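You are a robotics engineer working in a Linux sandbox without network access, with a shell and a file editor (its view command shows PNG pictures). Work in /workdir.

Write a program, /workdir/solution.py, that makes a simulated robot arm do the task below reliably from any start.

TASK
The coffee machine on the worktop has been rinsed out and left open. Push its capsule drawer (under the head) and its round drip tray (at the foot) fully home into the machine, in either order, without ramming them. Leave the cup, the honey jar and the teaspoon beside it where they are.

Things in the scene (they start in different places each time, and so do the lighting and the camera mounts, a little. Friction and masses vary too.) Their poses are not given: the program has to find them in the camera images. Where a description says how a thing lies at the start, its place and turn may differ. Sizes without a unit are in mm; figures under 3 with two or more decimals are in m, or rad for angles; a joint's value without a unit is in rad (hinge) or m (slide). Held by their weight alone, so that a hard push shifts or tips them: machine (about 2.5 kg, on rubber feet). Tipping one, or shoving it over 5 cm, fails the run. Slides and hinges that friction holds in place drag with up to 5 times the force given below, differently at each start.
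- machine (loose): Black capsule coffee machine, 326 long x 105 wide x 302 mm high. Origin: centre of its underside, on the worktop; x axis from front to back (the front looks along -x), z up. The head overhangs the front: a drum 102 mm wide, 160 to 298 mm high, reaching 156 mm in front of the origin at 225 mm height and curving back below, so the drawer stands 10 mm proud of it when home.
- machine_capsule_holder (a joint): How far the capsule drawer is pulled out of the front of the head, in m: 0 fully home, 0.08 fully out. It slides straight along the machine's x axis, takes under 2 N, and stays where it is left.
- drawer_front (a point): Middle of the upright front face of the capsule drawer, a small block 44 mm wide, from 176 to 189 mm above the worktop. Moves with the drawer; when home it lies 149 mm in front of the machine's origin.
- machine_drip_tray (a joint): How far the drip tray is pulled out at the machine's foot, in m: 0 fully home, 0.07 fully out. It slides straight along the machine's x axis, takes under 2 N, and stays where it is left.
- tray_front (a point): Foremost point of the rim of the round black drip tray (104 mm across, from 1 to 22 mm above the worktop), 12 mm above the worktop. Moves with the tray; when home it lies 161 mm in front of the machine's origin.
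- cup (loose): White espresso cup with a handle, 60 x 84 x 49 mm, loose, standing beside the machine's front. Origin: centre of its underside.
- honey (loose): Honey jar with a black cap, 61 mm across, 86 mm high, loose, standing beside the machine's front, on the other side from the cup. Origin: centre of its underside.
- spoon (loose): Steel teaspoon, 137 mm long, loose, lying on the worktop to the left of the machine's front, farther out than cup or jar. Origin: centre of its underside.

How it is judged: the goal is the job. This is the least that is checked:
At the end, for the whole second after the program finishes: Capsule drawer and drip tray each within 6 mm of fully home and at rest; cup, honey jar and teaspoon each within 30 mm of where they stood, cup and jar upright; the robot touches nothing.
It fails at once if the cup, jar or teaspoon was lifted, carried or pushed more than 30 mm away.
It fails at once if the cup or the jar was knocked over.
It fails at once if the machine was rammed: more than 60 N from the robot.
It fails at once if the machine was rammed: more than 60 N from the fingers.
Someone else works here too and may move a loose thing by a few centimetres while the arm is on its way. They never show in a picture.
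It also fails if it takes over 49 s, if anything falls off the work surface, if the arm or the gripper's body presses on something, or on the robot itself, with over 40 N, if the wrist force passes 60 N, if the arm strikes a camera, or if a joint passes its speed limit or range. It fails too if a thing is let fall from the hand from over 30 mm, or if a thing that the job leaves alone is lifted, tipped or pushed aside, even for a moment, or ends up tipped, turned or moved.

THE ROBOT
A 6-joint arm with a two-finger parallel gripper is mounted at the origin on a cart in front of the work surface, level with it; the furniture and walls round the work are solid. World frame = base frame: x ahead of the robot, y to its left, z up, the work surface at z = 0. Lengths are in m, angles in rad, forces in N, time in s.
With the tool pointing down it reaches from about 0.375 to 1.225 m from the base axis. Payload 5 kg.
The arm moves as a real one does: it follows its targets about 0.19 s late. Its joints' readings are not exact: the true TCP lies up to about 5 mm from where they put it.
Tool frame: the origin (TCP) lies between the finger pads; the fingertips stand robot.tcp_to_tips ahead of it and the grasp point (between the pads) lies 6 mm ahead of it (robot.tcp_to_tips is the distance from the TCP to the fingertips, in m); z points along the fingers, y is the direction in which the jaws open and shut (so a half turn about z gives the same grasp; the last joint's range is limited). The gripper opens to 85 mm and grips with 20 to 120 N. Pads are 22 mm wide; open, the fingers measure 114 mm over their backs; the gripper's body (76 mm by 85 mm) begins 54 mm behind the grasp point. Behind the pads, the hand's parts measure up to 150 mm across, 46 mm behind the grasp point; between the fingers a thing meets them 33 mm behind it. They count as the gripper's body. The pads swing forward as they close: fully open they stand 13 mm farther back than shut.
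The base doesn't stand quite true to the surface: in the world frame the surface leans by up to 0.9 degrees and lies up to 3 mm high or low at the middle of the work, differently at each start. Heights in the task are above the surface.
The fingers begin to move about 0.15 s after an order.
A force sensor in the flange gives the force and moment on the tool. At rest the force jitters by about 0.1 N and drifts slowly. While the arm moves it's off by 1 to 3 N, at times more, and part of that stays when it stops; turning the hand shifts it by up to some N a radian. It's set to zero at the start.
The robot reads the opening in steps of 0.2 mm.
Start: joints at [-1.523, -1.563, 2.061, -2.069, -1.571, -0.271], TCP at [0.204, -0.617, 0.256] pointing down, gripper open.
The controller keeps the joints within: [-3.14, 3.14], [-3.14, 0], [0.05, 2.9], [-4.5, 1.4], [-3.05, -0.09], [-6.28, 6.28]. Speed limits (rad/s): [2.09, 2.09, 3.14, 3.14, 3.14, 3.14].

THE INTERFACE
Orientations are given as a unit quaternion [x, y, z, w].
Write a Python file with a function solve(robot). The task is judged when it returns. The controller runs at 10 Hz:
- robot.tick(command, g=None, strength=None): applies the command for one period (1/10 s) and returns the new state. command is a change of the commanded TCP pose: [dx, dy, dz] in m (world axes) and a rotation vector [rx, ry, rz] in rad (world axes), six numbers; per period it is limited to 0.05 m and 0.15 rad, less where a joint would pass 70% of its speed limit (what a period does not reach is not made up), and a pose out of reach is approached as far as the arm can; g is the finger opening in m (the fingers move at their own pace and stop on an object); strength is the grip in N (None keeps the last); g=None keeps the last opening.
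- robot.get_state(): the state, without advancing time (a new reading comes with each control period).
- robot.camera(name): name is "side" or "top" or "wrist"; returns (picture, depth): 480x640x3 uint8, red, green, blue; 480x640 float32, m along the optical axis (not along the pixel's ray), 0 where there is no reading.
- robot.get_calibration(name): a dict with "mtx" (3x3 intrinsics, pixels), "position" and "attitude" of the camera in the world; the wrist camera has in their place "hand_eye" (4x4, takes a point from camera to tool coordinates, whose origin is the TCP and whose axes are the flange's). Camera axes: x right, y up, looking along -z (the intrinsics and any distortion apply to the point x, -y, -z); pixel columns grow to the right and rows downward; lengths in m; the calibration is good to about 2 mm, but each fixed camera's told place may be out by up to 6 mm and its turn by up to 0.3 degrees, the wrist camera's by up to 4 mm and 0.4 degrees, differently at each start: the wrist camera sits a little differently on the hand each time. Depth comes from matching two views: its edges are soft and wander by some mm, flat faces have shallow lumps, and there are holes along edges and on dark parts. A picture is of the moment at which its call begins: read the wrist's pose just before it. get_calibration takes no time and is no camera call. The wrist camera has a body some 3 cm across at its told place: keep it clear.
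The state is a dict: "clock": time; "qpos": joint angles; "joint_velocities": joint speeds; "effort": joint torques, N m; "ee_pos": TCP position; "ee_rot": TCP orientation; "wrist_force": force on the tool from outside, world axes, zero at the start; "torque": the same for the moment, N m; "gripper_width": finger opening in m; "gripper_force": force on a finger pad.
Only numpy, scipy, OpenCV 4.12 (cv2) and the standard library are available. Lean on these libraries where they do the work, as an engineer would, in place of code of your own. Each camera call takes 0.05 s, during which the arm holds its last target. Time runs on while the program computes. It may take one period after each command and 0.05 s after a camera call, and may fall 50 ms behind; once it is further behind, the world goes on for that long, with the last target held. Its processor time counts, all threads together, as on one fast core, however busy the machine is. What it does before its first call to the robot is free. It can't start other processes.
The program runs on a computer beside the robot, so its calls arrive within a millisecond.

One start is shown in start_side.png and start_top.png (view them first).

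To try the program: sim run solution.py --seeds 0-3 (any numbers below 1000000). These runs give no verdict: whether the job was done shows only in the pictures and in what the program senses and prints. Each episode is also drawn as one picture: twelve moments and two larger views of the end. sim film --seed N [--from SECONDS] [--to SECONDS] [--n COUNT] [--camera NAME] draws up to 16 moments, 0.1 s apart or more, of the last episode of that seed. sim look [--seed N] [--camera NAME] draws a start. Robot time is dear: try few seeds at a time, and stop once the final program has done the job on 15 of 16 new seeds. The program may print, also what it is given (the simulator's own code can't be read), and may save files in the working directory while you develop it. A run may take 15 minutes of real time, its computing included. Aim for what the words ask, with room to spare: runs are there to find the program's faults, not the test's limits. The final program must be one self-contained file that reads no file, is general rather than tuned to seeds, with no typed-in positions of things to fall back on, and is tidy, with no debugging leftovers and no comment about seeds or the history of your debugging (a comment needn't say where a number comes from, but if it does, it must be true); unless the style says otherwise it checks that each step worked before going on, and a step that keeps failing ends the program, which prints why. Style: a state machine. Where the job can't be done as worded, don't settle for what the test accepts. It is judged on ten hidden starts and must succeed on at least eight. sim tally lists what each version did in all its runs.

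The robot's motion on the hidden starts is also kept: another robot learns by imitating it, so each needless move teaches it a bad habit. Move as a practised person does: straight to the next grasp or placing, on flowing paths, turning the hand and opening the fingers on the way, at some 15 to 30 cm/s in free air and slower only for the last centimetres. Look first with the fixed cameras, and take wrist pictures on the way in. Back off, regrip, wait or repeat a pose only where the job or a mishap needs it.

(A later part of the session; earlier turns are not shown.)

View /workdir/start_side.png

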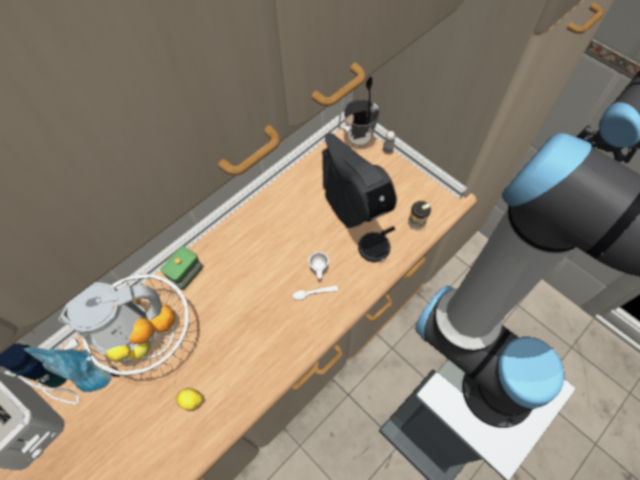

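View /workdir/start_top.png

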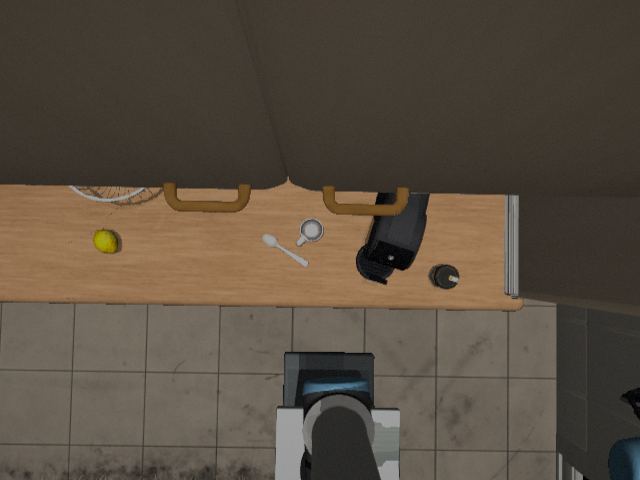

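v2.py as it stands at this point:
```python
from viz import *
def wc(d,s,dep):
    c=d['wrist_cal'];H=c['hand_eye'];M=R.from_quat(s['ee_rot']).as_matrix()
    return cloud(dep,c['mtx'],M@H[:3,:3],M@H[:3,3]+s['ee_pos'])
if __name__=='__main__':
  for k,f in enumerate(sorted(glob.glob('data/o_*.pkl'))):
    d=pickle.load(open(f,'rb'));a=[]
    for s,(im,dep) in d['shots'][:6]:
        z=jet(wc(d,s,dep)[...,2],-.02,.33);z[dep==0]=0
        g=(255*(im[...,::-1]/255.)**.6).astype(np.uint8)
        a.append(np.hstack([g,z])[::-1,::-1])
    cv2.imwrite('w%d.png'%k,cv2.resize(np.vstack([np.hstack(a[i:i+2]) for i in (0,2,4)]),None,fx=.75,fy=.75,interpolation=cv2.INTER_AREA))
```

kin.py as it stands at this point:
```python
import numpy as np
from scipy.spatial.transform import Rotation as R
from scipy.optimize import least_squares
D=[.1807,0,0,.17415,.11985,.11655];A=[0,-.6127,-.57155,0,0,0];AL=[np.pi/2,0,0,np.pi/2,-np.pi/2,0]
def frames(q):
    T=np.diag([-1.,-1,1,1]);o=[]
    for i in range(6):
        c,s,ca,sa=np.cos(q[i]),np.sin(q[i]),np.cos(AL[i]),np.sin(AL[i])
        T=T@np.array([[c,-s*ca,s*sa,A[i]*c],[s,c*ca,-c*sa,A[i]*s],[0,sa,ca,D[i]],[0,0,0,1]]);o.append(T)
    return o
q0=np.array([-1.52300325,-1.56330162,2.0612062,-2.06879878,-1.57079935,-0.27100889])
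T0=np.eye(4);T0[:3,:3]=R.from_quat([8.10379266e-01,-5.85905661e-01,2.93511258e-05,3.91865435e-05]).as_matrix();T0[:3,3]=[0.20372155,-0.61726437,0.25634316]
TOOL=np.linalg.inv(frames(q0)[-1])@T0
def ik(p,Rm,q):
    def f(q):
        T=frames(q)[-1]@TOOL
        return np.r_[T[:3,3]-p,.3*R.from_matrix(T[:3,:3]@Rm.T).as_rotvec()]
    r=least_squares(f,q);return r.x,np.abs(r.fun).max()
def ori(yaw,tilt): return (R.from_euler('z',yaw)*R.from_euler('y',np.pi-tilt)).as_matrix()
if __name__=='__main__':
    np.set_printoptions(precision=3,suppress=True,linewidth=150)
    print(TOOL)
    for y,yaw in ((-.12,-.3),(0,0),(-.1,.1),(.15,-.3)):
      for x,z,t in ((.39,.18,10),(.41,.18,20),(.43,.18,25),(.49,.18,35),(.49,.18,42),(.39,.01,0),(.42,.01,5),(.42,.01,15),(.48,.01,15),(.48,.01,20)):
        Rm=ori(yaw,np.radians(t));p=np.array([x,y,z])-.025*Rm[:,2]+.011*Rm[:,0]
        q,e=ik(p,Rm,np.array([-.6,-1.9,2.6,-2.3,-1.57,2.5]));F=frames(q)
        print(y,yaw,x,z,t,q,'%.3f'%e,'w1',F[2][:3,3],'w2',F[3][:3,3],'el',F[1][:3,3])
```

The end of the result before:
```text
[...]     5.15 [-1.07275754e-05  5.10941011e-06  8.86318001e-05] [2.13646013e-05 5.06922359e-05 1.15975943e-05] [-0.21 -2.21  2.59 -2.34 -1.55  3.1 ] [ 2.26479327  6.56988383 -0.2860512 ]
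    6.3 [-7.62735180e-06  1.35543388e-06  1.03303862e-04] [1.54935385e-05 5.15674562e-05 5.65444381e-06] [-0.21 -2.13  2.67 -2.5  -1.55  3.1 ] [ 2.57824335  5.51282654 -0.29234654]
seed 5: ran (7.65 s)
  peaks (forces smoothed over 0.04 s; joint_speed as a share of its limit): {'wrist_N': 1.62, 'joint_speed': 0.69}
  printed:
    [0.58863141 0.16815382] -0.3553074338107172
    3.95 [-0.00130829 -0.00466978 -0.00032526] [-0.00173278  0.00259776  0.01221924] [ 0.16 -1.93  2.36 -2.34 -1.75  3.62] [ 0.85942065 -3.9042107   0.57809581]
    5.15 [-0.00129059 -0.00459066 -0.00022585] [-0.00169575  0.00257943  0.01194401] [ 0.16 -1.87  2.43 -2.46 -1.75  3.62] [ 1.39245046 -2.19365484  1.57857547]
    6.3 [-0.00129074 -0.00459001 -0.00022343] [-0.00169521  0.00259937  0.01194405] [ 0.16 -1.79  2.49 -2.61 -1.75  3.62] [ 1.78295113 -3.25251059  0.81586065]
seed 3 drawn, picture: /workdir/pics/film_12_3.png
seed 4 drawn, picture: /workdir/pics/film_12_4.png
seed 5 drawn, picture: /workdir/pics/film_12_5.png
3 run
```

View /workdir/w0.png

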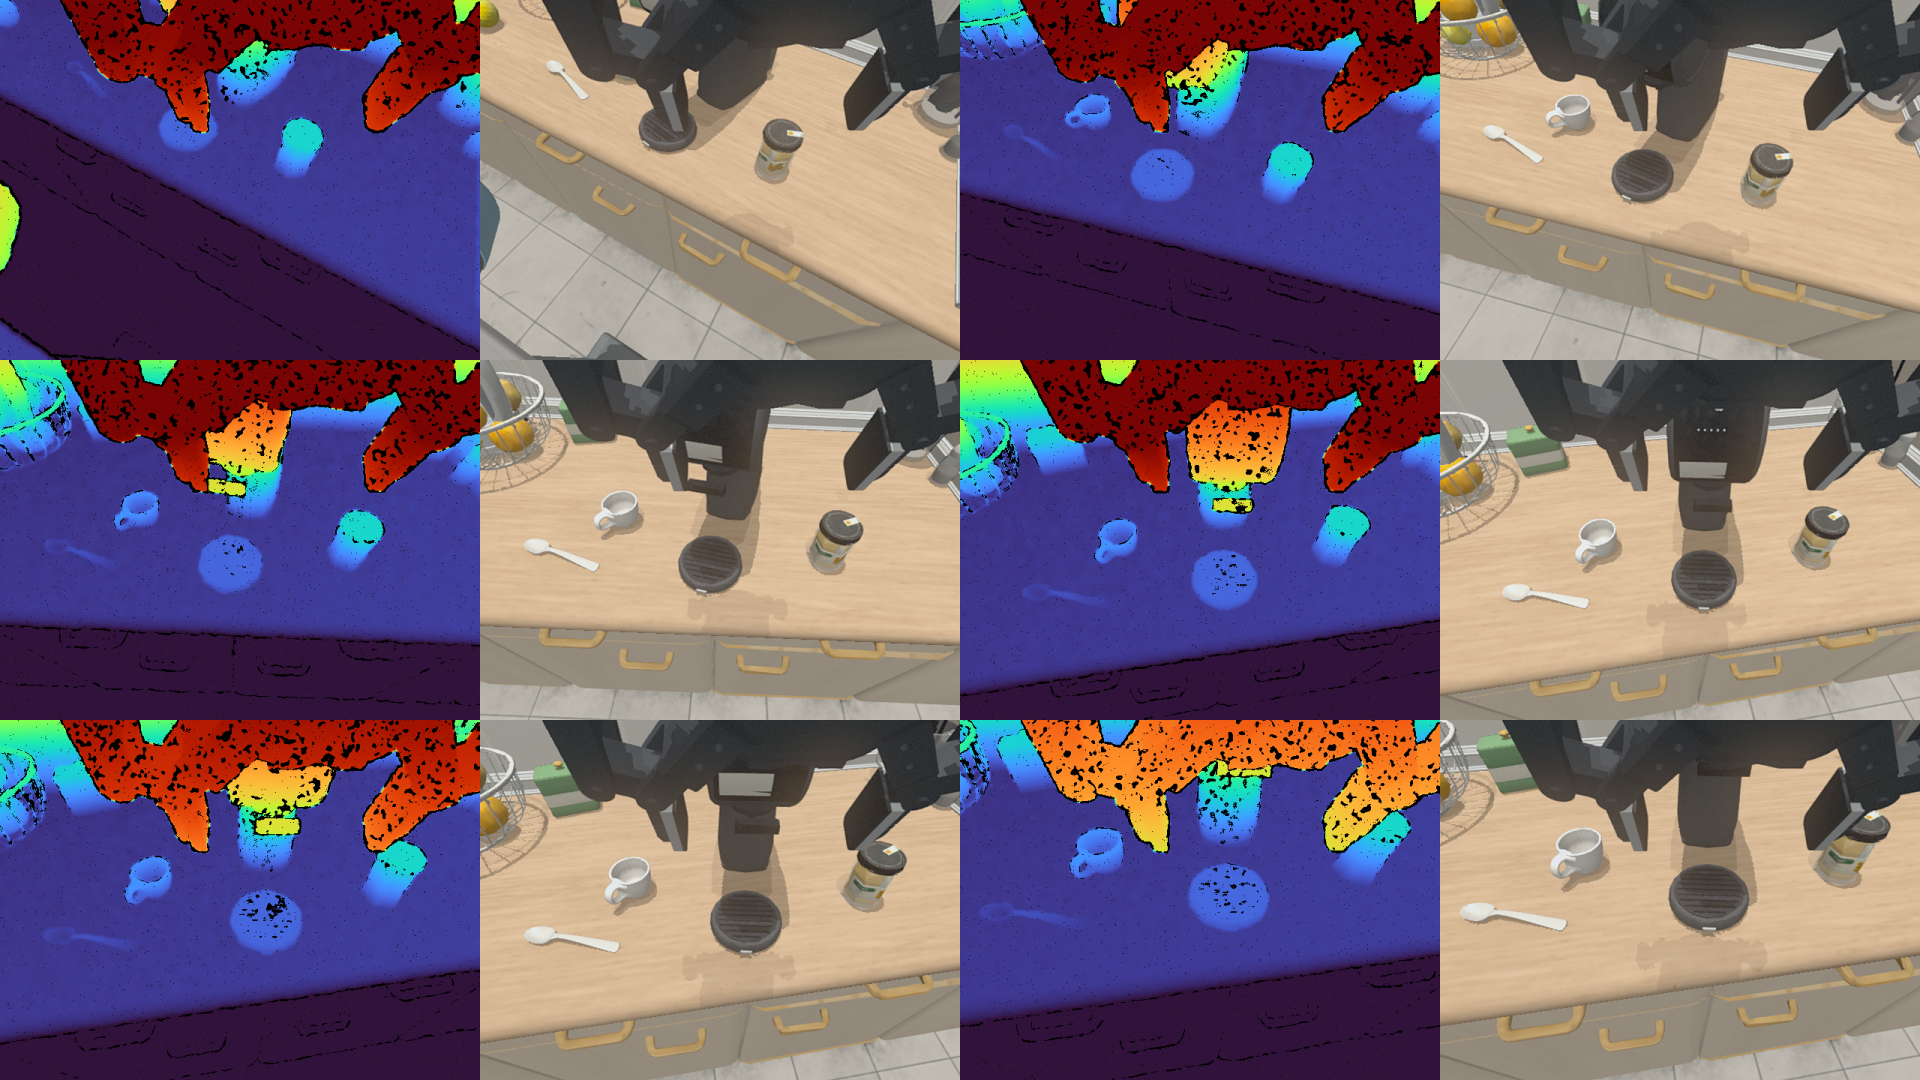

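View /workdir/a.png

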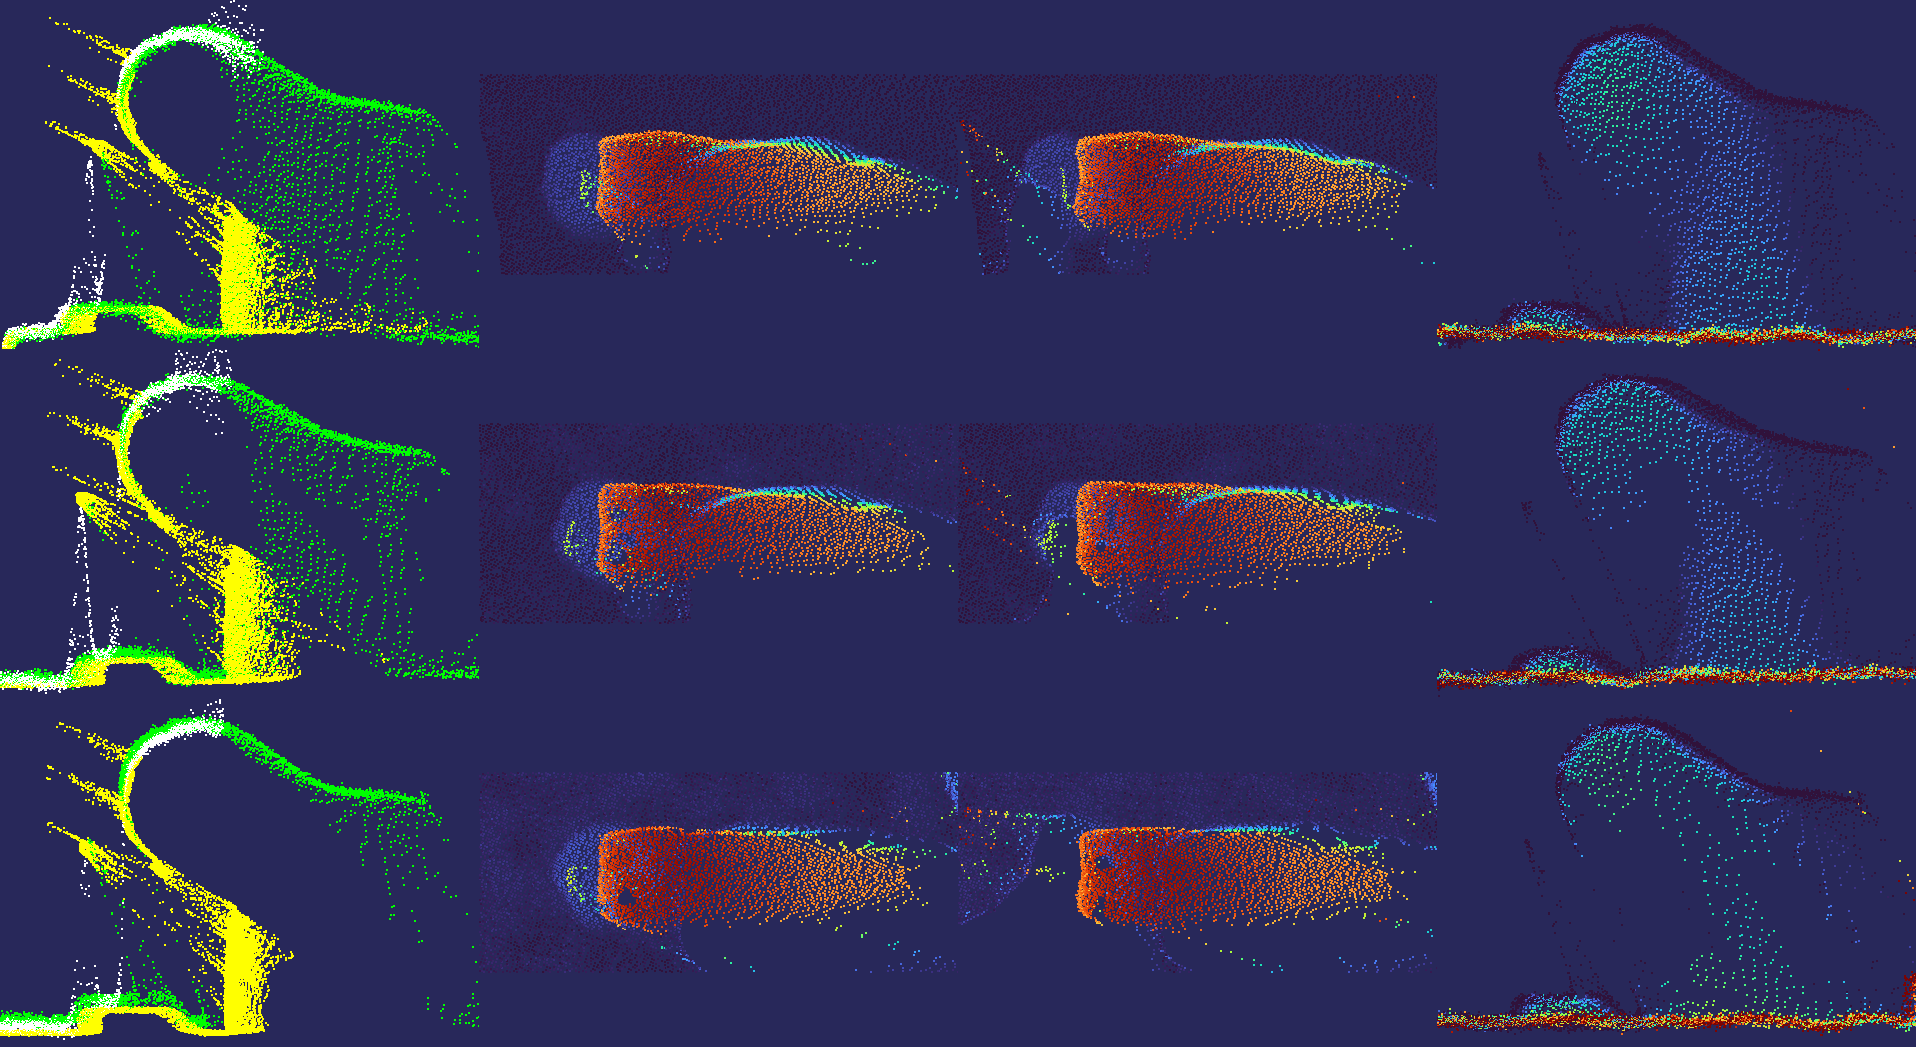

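```bash
cd /workdir; cat > v4.py <<'E'
from v2 import *
rows=[]
for k,f in enumerate(sorted(glob.glob('data/o_*.pkl'))):
    d=pickle.load(open(f,'rb'));yaw=d['yaw'];M=R.from_euler('z',yaw).as_matrix()
    s,(im,dep)=d['shots'][3]
    P=(wc(d,s,dep)-np.r_[d['f'],0])@M
    big=np.where(dep>0,dep,9);sp=cv2.dilate(dep,np.ones((3,3)))-cv2.erode(big,np.ones((3,3)))
    ok=(dep>.18)&(sp<.02*dep+.002)
    Q=P[ok];t=Q[(abs(Q[:,2])<.01)&(np.hypot(Q[:,0],Q[:,1])<.2)]
    c=np.linalg.lstsq(np.c_[t[:,:2],np.ones(len(t))],t[:,2],rcond=None)[0];print(c);Q[:,2]-=Q[:,:2]@c[:2]+c[2]
    o=[]
    for lo,hi in ((.005,.03),(.03,.10),(.165,.2),(.205,.25)):
        S=Q[(Q[:,2]>lo)&(Q[:,2]<hi)]
        o.append(ortho(S,jet(S[:,2],lo,hi),(1,0),(-.08,-.07),(.08,.14),.0005,S[:,2])[:419,:319])
    S=Q[abs(Q[:,1])<.025];o.append(ortho(S,jet(S[:,1],-.03,.03),(0,2),(-.07,.09),(.14,.3),.0005,S[:,2])[:419])
    rows.append(np.hstack(o))
cv2.imwrite('a.png',np.vstack(rows))
E
python3 v4.py
```

View /workdir/a.png

```text
[ 0.00366189 -0.00455446 -0.00076279]
[ 0.0194482   0.00669975 -0.00323976]
[ 0.00028409  0.01652751 -0.00408588]
```

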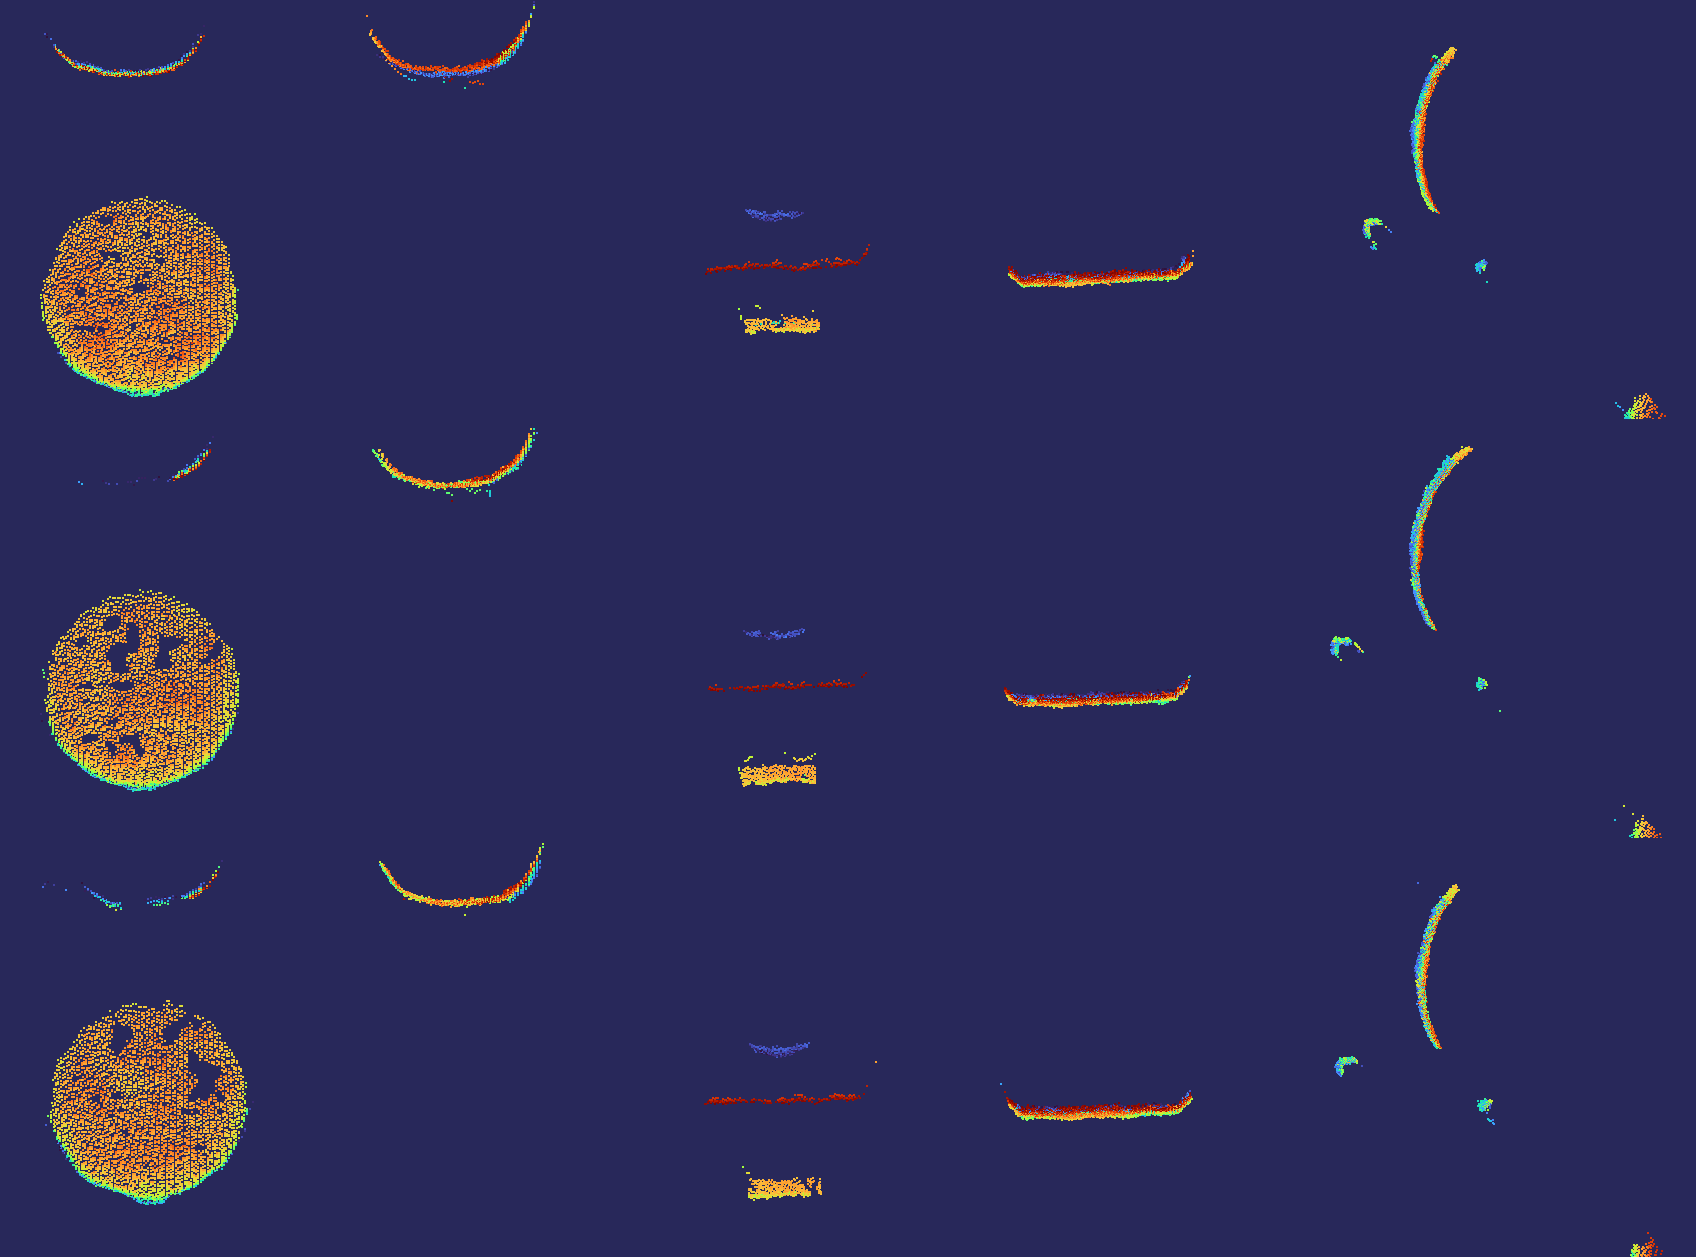

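```bash
cd /workdir; cat > solution.py <<'E'
"""Push a coffee machine's capsule drawer and drip tray home with the shut fingertips.

The side camera finds the machine roughly. A wrist picture, taken between the still open
fingers on the way in, gives its exact pose and how far each part is out. Each part is then
pushed along the machine's axis until its end stop is felt, and checked in a wrist picture.
The drawer goes first, because while it is out it hangs over the place the hand needs for the tray.

Machine frame: origin under its centre, x from front to back, z up from the worktop.
"""
from dataclasses import dataclass

import cv2
import numpy as np
from scipy.optimize import least_squares
from scipy.spatial.transform import Rotation

DT = 0.1
TIME_LIMIT = 42.0            # no new attempt is begun after this
MAX_MISHAPS = 3

# The machine.
MACHINE_HEIGHT = 0.302
HEAD_FRONT = -0.156
DRUM_RADIUS = 0.069
DRUM_HEIGHT = 0.229
TRAY_RADIUS = 0.052

# The hand.
PAD_HALF_WIDTH = 0.011
GRIP = 60.0

# Motion.
TRANSIT_SPEED = 0.22         # mean speeds in free air
HOP_SPEED = 0.15
TURN_SPEED = 0.7
TOUCH_SPEED = 0.04
PUSH_SPEED = 0.06
CREEP_SPEED = 0.008
LEAD_IN = 0.018              # straight run before the fingers meet a part
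CREEP_ZONE = 0.006           # the last stretch before home is crept
OVERRUN = 0.009              # how far past the expected home the stop is sought
VIEW_POINT = (HEAD_FRONT - 0.10, 0.0, 0.27)
VIEW_TILT = np.radians(22)

# Checks.
STOP_RISE = 5.0              # force above the sliding drag that marks the end stop
FORCE_LIMIT = 18.0
HOME_TOLERANCE = 0.004
MOVED = 0.008


@dataclass(frozen=True)
class Part:
    """A sliding part, and how the hand holds itself to push it."""
    name: str
    home: float              # x of its front when home
    travel: float
    height: float            # where the fingertips' leading edge meets it
    tilt_out: float          # the hand's lean from upright with the part fully out
    tilt_home: float

    def tilt(self, x):
        """Lean enough to clear the head near home, and little farther out, to keep the
        wrist away from the robot's base."""
        return np.interp(x, [self.home - self.travel - LEAD_IN, self.home - 2 * CREEP_ZONE],
                         [self.tilt_out, self.tilt_home])


DRAWER = Part("drawer", -0.149, 0.08, 0.181, np.radians(20), np.radians(38))
TRAY = Part("tray", -0.161, 0.07, 0.014, np.radians(5), np.radians(17))


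class Mishap(Exception):
    """A step did not work."""


@dataclass(frozen=True)
class Frame:
    """A frame standing on the worktop."""
    origin: np.ndarray
    axes: np.ndarray

    def local(self, points):
        return (points - self.origin) @ self.axes

    def world(self, point):
        return self.origin + self.axes @ point

    def moved(self, dx=0.0, dy=0.0, turn=0.0):
        return Frame(self.world([dx, dy, 0.0]), self.axes @ Rotation.from_euler("z", turn).as_matrix())

    @property
    def yaw(self):
        return np.arctan2(self.axes[1, 0], self.axes[0, 0])

    def pose(self, point, tilt):
        """The hand's pose (see Arm) at a point of this frame, facing along its x axis."""
        return np.r_[self.world(point), self.yaw, tilt]

    def velocity(self, vector):
        return np.r_[self.axes @ vector, 0.0, 0.0]


# ---------------------------------------------------------------- vision

def deproject(depth, valid, mtx):
    """Camera-frame points of every second pixel."""
    rows, cols = np.nonzero(valid[::2, ::2])
    rows, cols = 2 * rows, 2 * cols
    d = depth[rows, cols]
    return np.c_[(cols - mtx[0, 2]) / mtx[0, 0] * d, (mtx[1, 2] - rows) / mtx[1, 1] * d, -d]


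def side_cloud(robot):
    _, depth = robot.camera("side")
    cal = robot.get_calibration("side")
    points = deproject(depth, depth > 0, cal["mtx"])
    return Rotation.from_quat(cal["attitude"]).apply(points) + cal["position"]


def wrist_cloud(robot):
    """World points from the wrist camera, without the hand and without smeared edges."""
    state = robot.get_state()
    _, depth = robot.camera("wrist")
    cal = robot.get_calibration("wrist")
    kernel = np.ones((3, 3), np.uint8)
    spread = cv2.dilate(depth, kernel) - cv2.erode(np.where(depth > 0, depth, np.inf), kernel)
    points = deproject(depth, (depth > 0) & (spread < 0.02 * depth + 0.002), cal["mtx"])
    points = points @ cal["hand_eye"][:3, :3].T + cal["hand_eye"][:3, 3]
    points = points[points[:, 2] > robot.tcp_to_tips + 0.007]
    return Rotation.from_quat(state["ee_rot"]).apply(points) + state["ee_pos"]


def crop(points, x, y, z):
    low, high = np.transpose([x, y, z])
    return points[np.all((points > low) & (points < high), axis=1)]


def raster(points, x, y, cell):
    """Plan view of points within the ranges x and y: 1 where a cell holds any."""
    edges = [np.arange(low, high + cell / 2, cell) for low, high in (x, y)]
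    return (np.histogram2d(points[:, 0], points[:, 1], edges)[0] > 0).astype(np.uint8)


def level(frame, points, bands):
    """The frame, set down on the worktop's plane as the points show it."""
    points = frame.local(points)
    design = np.c_[points[:, :2], np.ones(len(points))]
    plane = np.zeros(3)
    for band in bands:
        near = np.abs(points[:, 2] - design @ plane) < band
        if near.sum() < 300:
            raise Mishap("the worktop is not in view")
        plane = np.linalg.lstsq(design[near], points[near, 2], rcond=None)[0]
    lean = Rotation.from_rotvec([plane[1], -plane[0], 0.0]).as_matrix()
    return Frame(frame.world([0.0, 0.0, plane[2]]), frame.axes @ lean)


def find_machine(points):
    """Rough machine frame: the free-standing thing within reach that has its height and plan."""
    span_x, span_y, cell = (0.3, 1.3), (-1.0, 1.0), 0.01
    points = crop(points, span_x, span_y, (-0.03, 0.45))
    worktop = level(Frame(np.zeros(3), np.eye(3)), points, (0.03, 0.015, 0.008))
    points = crop(worktop.local(points), span_x, span_y, (0.2, 0.45))
    taller = points[:, 2] > MACHINE_HEIGHT + 0.04
    walls = cv2.dilate(raster(points[taller], span_x, span_y, cell), np.ones((5, 5), np.uint8))
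    count, labels = cv2.connectedComponents(raster(points, span_x, span_y, cell) & (1 - walls))
    cells = ((points[:, :2] - [span_x[0], span_y[0]]) / cell).astype(int)
    owner = labels[cells[:, 0], cells[:, 1]]
    found = []
    for label in range(1, count):
        blob = points[owner == label]
        if len(blob) < 100:
            continue
        centre = blob[:, :2].mean(axis=0)
        along, across = np.linalg.eigh(np.cov(blob[:, :2].T))[1].T[::-1]
        top = np.percentile(blob[:, 2], 97)
        if (blob[blob[:, 2] > top - 0.02, :2].mean(axis=0) - centre) @ along > 0:
            along = -along                       # the head, at the front, is the highest part
        front, back = np.percentile((blob[:, :2] - centre) @ along, [1, 99])
        width = np.ptp(np.percentile((blob[:, :2] - centre) @ across, [2, 98]))
        misfit = np.abs([(top - MACHINE_HEIGHT) / 0.025, (back - front - 0.28) / 0.1, (width - 0.1) / 0.04]).max()
        if misfit < 1:
            origin = centre + along * (front - HEAD_FRONT)
            found.append((misfit, worktop.moved(*origin, np.arctan2(along[1], along[0]))))
    if not found:
        raise Mishap("the side camera does not show the machine")
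    return min(found, key=lambda candidate: candidate[0])[1]


def fit_head(machine, cloud):
    """The machine frame, turned and shifted along x to fit the front of the head's drum."""
    for reach in (0.09, 0.02, 0.01):
        points = crop(machine.local(cloud), (HEAD_FRONT - reach, HEAD_FRONT + reach + 0.01),
                      (-0.14, 0.14), (0.205, 0.26))
        if len(points) < 150:
            raise Mishap("the machine's head is not in view")
        middle = np.median(points[:, 1])
        points = points[np.abs(points[:, 1] - middle) < 0.035]
        x, y, z = points.T
        ahead = x - (HEAD_FRONT + DRUM_RADIUS - np.sqrt(DRUM_RADIUS ** 2 - (z - DRUM_HEIGHT) ** 2))
        fit = least_squares(lambda p: p[0] + p[1] * (y - middle) - ahead, [np.median(ahead), 0.0],
                            loss="soft_l1", f_scale=0.001)
        machine = machine.moved(HEAD_FRONT + fit.x[0], middle, -np.arctan(fit.x[1])).moved(-HEAD_FRONT)
    if np.median(np.abs(fit.fun)) > 0.002:
        raise Mishap("what is in view does not fit the machine's head")
    return machine


def find_tray(machine, cloud):
    """The foremost point (x, y) of the tray in the machine frame, from the front half of its rim."""
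    span_x, span_y, cell = (-0.30, 0.0), (-0.13, 0.13), 0.004
    points = crop(machine.local(cloud), span_x, span_y, (0.012, 0.028))[:, :2]
    r = round(TRAY_RADIUS / cell)
    disc = cv2.circle(np.full((2 * r + 5, 2 * r + 5), -1, np.float32), (r + 2, r + 2), r, 1, -1)
    score = cv2.filter2D(raster(points, span_x, span_y, cell).astype(np.float32), -1, disc,
                         borderType=cv2.BORDER_CONSTANT)
    centre = (np.array(np.unravel_index(score.argmax(), score.shape)) + 0.5) * cell + [span_x[0], span_y[0]]
    sectors = np.radians(np.arange(-90, 91, 6))
    for _ in range(2):
        offset = points - centre
        radius = np.hypot(*offset.T)
        sector = np.digitize(np.arctan2(offset[:, 1], -offset[:, 0]), sectors)
        radius[radius > TRAY_RADIUS + 0.012] = 0
        outermost = [np.argmax(radius * (sector == k)) for k in range(1, len(sectors))
                     if np.any(radius[sector == k] > TRAY_RADIUS - 0.012)]
        if len(outermost) < 12:
            raise Mishap("the drip tray is not in view")
        rim = points[outermost]
        fit = least_squares(lambda c: np.hypot(*(rim - c).T) - (TRAY_RADIUS - 0.002), centre,
                            loss="soft_l1", f_scale=0.001)
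        centre = fit.x
    if np.median(np.abs(fit.fun)) > 0.003:
        raise Mishap("what is in view does not fit the drip tray")
    return centre - [TRAY_RADIUS, 0.0]


def find_drawer(machine, cloud):
    """x of the drawer's front in the machine frame, or None if it cannot be seen."""
    points = crop(machine.local(cloud), (DRAWER.home - DRAWER.travel - 0.015, DRAWER.home + 0.008),
                  (-0.025, 0.025), (0.172, 0.191))
    return np.percentile(points[:, 0], 20) if len(points) >= 12 else None


# ---------------------------------------------------------------- motion

class Arm:
    """Moves the fingertips' leading edge. A pose is [x, y, z, heading, tilt]: the edge's place,
    the way it faces, and how far the fingers point that way from straight down. The wrist
    camera is on the trailing side, away from the machine."""

    def __init__(self, robot):
        self.robot = robot
        self.edge = np.array([-PAD_HALF_WIDTH, 0.0, robot.tcp_to_tips])
        self.state = robot.get_state()
        self.opening = None
        self.target = self.measured()
        self.velocity = np.zeros(5)

    def measured(self):
        hand = Rotation.from_quat(self.state["ee_rot"])
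        sideways, fingers = hand.as_matrix().T[1:]
        heading = np.arctan2(-sideways[0], sideways[1])
        tilt = np.arctan2(fingers[:2] @ [np.cos(heading), np.sin(heading)], -fingers[2])
        return np.r_[self.state["ee_pos"] + hand.apply(self.edge), heading, tilt]

    def tcp(self, pose):
        hand = Rotation.from_euler("ZY", [pose[3], np.pi - pose[4]])
        return pose[:3] - hand.apply(self.edge), hand

    def step(self, pose):
        (p0, r0), (p1, r1) = self.tcp(self.target), self.tcp(pose)
        self.state = self.robot.tick(np.r_[p1 - p0, (r1 * r0.inv()).as_rotvec()], self.opening, GRIP)
        self.velocity = (pose - self.target) / DT
        self.target = pose

    def glide(self, goal, speed, end_velocity=np.zeros(5), least_time=0.4):
        """Follow a cubic from the present pose and velocity to the goal's."""
        start, start_velocity = self.target, self.velocity
        way = goal - start
        steps = int(np.ceil(max(np.linalg.norm(way[:3]) / speed, np.linalg.norm(way[3:]) / TURN_SPEED,
                                least_time) / DT))
        curve = CubicHermiteSpline([0, steps * DT], [start, goal], [start_velocity, end_velocity])
        for k in range(1, steps + 1):
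            self.step(curve(k * DT))
        self.velocity = end_velocity

    def settle(self):
        """Come to rest, and take the pose reached as the target."""
        for _ in range(5):
            self.step(self.target)
        self.target = self.measured()


# ---------------------------------------------------------------- the job

class Job:
    """State machine: each state is a method that returns the next, or None when the job is done."""

    def __init__(self, robot):
        self.robot = robot
        self.arm = Arm(robot)
        self.machine = None
        self.front = {}      # x of each part's front, as last seen

    def run(self):
        state, mishaps = self.look, 0
        while state:
            try:
                state = state()
            except Mishap as mishap:
                mishaps += 1
                print(f"{state.__name__}: {mishap}")
                self.back_off()
                if mishaps > MAX_MISHAPS or self.arm.state["clock"] > TIME_LIMIT:
                    print(f"Giving up after {mishaps} failed steps; the last: {mishap}")
                    return
                state = self.look
        print("The drawer and the tray are home.")

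    # States

    def look(self):
        self.machine = find_machine(side_cloud(self.robot))
        return self.approach

    def approach(self):
        self.arm.opening = 0.085
        self.arm.glide(self.machine.pose(VIEW_POINT, VIEW_TILT), TRANSIT_SPEED,
                       self.machine.velocity([0.0, 0.0, -0.06]), least_time=1.0)
        return self.measure

    def measure(self):
        cloud = wrist_cloud(self.robot)
        machine = level(self.machine, crop_around(self.machine, cloud), (0.015, 0.005, 0.003))
        machine = fit_head(machine, cloud)
        tray_x, tray_y = find_tray(machine, cloud)
        self.machine = machine.moved(dy=tray_y)
        drawer_x = find_drawer(self.machine, cloud)
        if drawer_x is None:
            raise Mishap("the drawer is not in view")
        self.front = {DRAWER: drawer_x, TRAY: tray_x}
        print(f"Drawer {1000 * self.out(DRAWER):.0f} mm out, tray {1000 * self.out(TRAY):.0f} mm out.")
        self.arm.opening = 0.0
        return self.reach_drawer

    def reach_drawer(self):
        self.line_up(DRAWER, least_time=1.0)
        self.check_unmoved(wrist_cloud(self.robot))
        return self.push_drawer

    def push_drawer(self):
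        self.push(DRAWER)
        return self.leave_drawer

    def leave_drawer(self):
        x = DRAWER.home - 0.045
        self.arm.glide(self.machine.pose([x, 0.0, DRAWER.height - 0.005], np.radians(30)), HOP_SPEED,
                       self.machine.velocity([-0.10, 0.0, -0.06]) + [0, 0, 0, 0, -0.35], least_time=0.6)
        cloud = wrist_cloud(self.robot)
        x = find_drawer(self.machine, cloud)
        print("drawer seen", x and x - DRAWER.home, find_tray(self.machine, cloud) - [self.front[TRAY], 0])
        return self.reach_tray

    def reach_tray(self):
        self.line_up(TRAY, least_time=1.0)
        return self.push_tray

    def push_tray(self):
        self.push(TRAY)
        return self.withdraw

    def withdraw(self):
        self.arm.glide(self.machine.pose([TRAY.home - 0.05, 0.0, 0.11], np.radians(12)), HOP_SPEED, least_time=1.0)
        self.arm.step(self.arm.target)
        print("tray seen", find_tray(self.machine, wrist_cloud(self.robot)) - [TRAY.home, 0])
        return None

    # Steps shared by the states

    def out(self, part):
        return part.home - self.front[part]

    def check_unmoved(self, cloud):
        shift = find_tray(self.machine, cloud) - [self.front[TRAY], 0.0]
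        print("shift", shift)
        if np.hypot(*shift) > MOVED:
            raise Mishap("the machine has been moved")

    def line_up(self, part, least_time):
        x = self.front[part] - LEAD_IN
        self.arm.glide(self.machine.pose([x, 0.0, part.height], part.tilt(x)), HOP_SPEED,
                       self.machine.velocity([TOUCH_SPEED, 0.0, 0.0]), least_time)

    def push(self, part):
        arm, machine = self.arm, self.machine
        x = machine.local(arm.target[:3])[0]
        zero = arm.state["wrist_force"]
        while x < part.home + OVERRUN:
            speed = TOUCH_SPEED if x < self.front[part] + 0.003 else PUSH_SPEED
            speed = np.clip(4.0 * (part.home - CREEP_ZONE - x) + CREEP_SPEED, CREEP_SPEED, speed)
            x += speed * DT
            arm.step(machine.pose([x, 0.0, part.height], part.tilt(x)))
            f = (zero - arm.state["wrist_force"]) @ machine.axes
            at = machine.local(arm.measured()[:3]) - [part.home, 0, part.height]
            print("%.2f cmd %.1f" % (arm.state["clock"], 1000 * (x - part.home)), (1000 * at).round(1), f.round(1), arm.state["gripper_width"])
            if f[0] > 16:
                break
        arm.velocity = machine.velocity([-0.04, 0.0, 0.0])

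    def back_off(self):
        self.arm.settle()


def crop_around(frame, cloud):
    return cloud[np.hypot(*(frame.local(cloud)[:, :2] - [HEAD_FRONT + 0.06, 0.0]).T) < 0.2]


def solve(robot):
    Job(robot).run()
E
sed -i 's/^from scipy.optimize/from scipy.interpolate import CubicHermiteSpline\nfrom scipy.optimize/' solution.py
cat > off.py <<'E'
import pickle,glob,time,numpy as np,solution as S
np.set_printoptions(precision=4,suppress=True)
class Rb:
    tcp_to_tips=.025
    def __init__(s,d): s.d=d
    def camera(s,n): return s.shot[1] if n=='wrist' else s.d[n]
    def get_state(s): return s.shot[0]
    def get_calibration(s,n): return s.d[n+'_cal']
if __name__=='__main__':
  for f in sorted(glob.glob('data/[gso]*.pkl')):
    d=pickle.load(open(f,'rb'));r=Rb(d);t=time.time()
    m=S.find_machine(S.side_cloud(r));print(f,m.world([-.156,0,0]),np.degrees(m.yaw).round(1),'%.3f'%(time.time()-t))
    if 'side2' in d:
        r.d=dict(d,side=d['side2'])
        try: m2=S.find_machine(S.side_cloud(r));print('   side2',m2.world([-.156,0,0]),np.degrees(m2.yaw).round(1))
        except S.Mishap as e: print(e)
    for k,r.shot in enumerate(d.get('shots',[])):
        t=time.time();c=S.wrist_cloud(r);q=S.level(m,S.crop_around(m,c),(.015,.005,.003))
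        try:
            if '/o' in f: q=S.fit_head(q,c)
            tr=S.find_tray(q,c);q=q.moved(dy=tr[1]);print('  ',k,q.world([-.156,0,0]),np.degrees(q.yaw).round(1),tr,S.find_drawer(q,c),'%.3f'%(time.time()-t))
        except S.Mishap as e: print('  ',k,e)
E
OMP_NUM_THREADS=1 python3 off.py
```

```text
data/g0_862.pkl [ 0.4811 -0.0589 -0.0069] -14.4 0.012
data/g1_863.pkl [ 0.5707  0.0077 -0.0072] 4.2 0.008
data/g2_865.pkl [0.56   0.0674 0.0007] -14.8 0.007
data/g3_864.pkl [0.5903 0.1212 0.0013] -6.5 0.008
data/g4_903.pkl [0.5911 0.1736 0.0066] -21.7 0.007
data/g5_900.pkl [ 0.5211  0.0825 -0.0021] -10.4 0.008
data/o_0.521_0.079.pkl [ 0.5212  0.0824 -0.0021] -10.1 0.007
   side2 [ 0.52    0.0839 -0.002 ] -11.5
   0 the machine's head is not in view
   1 [ 0.4963  0.0283 -0.0009] 69.9 [-0.1631  0.0378] None 0.021
   2 [ 0.5185  0.0683 -0.0009] -8.8 [-0.2122  0.0202] -0.18081866203935848 0.020
   3 [ 0.519   0.0684 -0.0006] -11.9 [-0.2138 -0.0009] -0.18081336569797918 0.019
   4 [ 0.5184  0.0686 -0.0005] -11.4 [-0.2131 -0.    ] -0.18112217208199966 0.018
   5 the machine's head is not in view
data/o_0.554_0.064.pkl [0.5606 0.0674 0.0007] -14.8 0.007
   side2 [0.5589 0.066  0.0006] -13.9
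   0 the machine's head is not in view
   1 what is in view does not fit the machine's head
   2 [ 0.5548  0.0527 -0.0036] -13.2 [-0.2043  0.0117] -0.19652922080524304 0.018
   3 [ 0.5546  0.0543 -0.0033] -14.6 [-0.2041 -0.0029] -0.1960669626563664 0.018
   4 [ 0.5544  0.0541 -0.0031] -14.4 [-0.2045 -0.0007] -0.19672558946629817 0.019
   5 the machine's head is not in view
data/o_0.589_0.168.pkl [0.5915 0.1735 0.0066] -21.6 0.007
   side2 [0.5922 0.1733 0.0068] -20.6
   0 the machine's head is not in view
   1 the machine's head is not in view
   2 [ 0.5876  0.1607 -0.0043] -18.9 [-0.1994  0.0238] -0.19558751132637114 0.019
   3 [ 0.588   0.1621 -0.0043] -21.9 [-0.1993 -0.0022] -0.19600502402077014 0.019
   4 [ 0.588   0.1626 -0.0041] -21.7 [-0.2003  0.0006] -0.19620809508150183 0.018
   5 the machine's head is not in view
data/s_0.483_-0.069.pkl [ 0.4813 -0.0586 -0.007 ] -14.7 0.006
   side2 [ 0.4819 -0.0561 -0.0068] -15.6
   0 [ 0.4749 -0.0833  0.0037] -14.7 [-0.1961 -0.0254] None 0.011
   1 [ 0.4747 -0.084   0.004 ] -14.7 [-0.1965 -0.0261] None 0.011
   2 [ 0.4751 -0.0825  0.0044] -14.7 [-0.1968 -0.0245] -0.18072477056180183 0.011
   3 [ 0.4754 -0.0815  0.0047] -14.7 [-0.1976 -0.0235] -0.1809567088415314 0.011
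   4 [ 0.4754 -0.0813  0.0049] -14.7 [-0.1972 -0.0233] None 0.011
   5 [ 0.4756 -0.0805  0.0043] -14.7 [-0.1977 -0.0225] None 0.011
   6 [ 0.4758 -0.0799  0.0043] -14.7 [-0.1988 -0.0218] None 0.012
data/s_0.570_-0.002.pkl [ 0.5704  0.0076 -0.0072] 4.2 0.007
   side2 [ 0.5704  0.0056 -0.007 ] 4.9
   0 [ 0.5728 -0.0253 -0.004 ] 4.2 [-0.2152 -0.033 ] None 0.010
   1 [ 0.5727 -0.0246 -0.0034] 4.2 [-0.2155 -0.0322] None 0.011
   2 [ 0.5727 -0.0247 -0.0033] 4.2 [-0.2155 -0.0324] -0.19731339744095144 0.011
   3 [ 0.5727 -0.0247 -0.0032] 4.2 [-0.2156 -0.0323] None 0.011
   4 [ 0.5727 -0.0244 -0.0031] 4.2 [-0.2152 -0.032 ] -0.1973847785867302 0.011
   5 [ 0.5727 -0.0239 -0.0029] 4.2 [-0.216  -0.0316] None 0.011
   6 [ 0.5726 -0.0234 -0.0025] 4.2 [-0.2159 -0.0311] None 0.012
data/s_0.593_0.117.pkl [0.5895 0.1216 0.0012] -6.6 0.006
   side2 [0.5898 0.1228 0.0011] -8.5
   0 [ 0.5875  0.1045 -0.    ] -6.6 [-0.189  -0.0172] None 0.010
   1 [0.5876 0.1053 0.0003] -6.6 [-0.1897 -0.0165] None 0.011
   2 [0.5877 0.106  0.0005] -6.6 [-0.1907 -0.0158] -0.17624191491189875 0.011
   3 [0.5877 0.1062 0.0007] -6.6 [-0.1918 -0.0155] -0.1763335637540295 0.011
   4 [0.5878 0.1069 0.0007] -6.6 [-0.1912 -0.0149] -0.17638135905781932 0.011
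   5 [0.5878 0.1072 0.0007] -6.6 [-0.1925 -0.0145] None 0.011
   6 [0.5879 0.1073 0.0011] -6.6 [-0.1932 -0.0144] None 0.012
```

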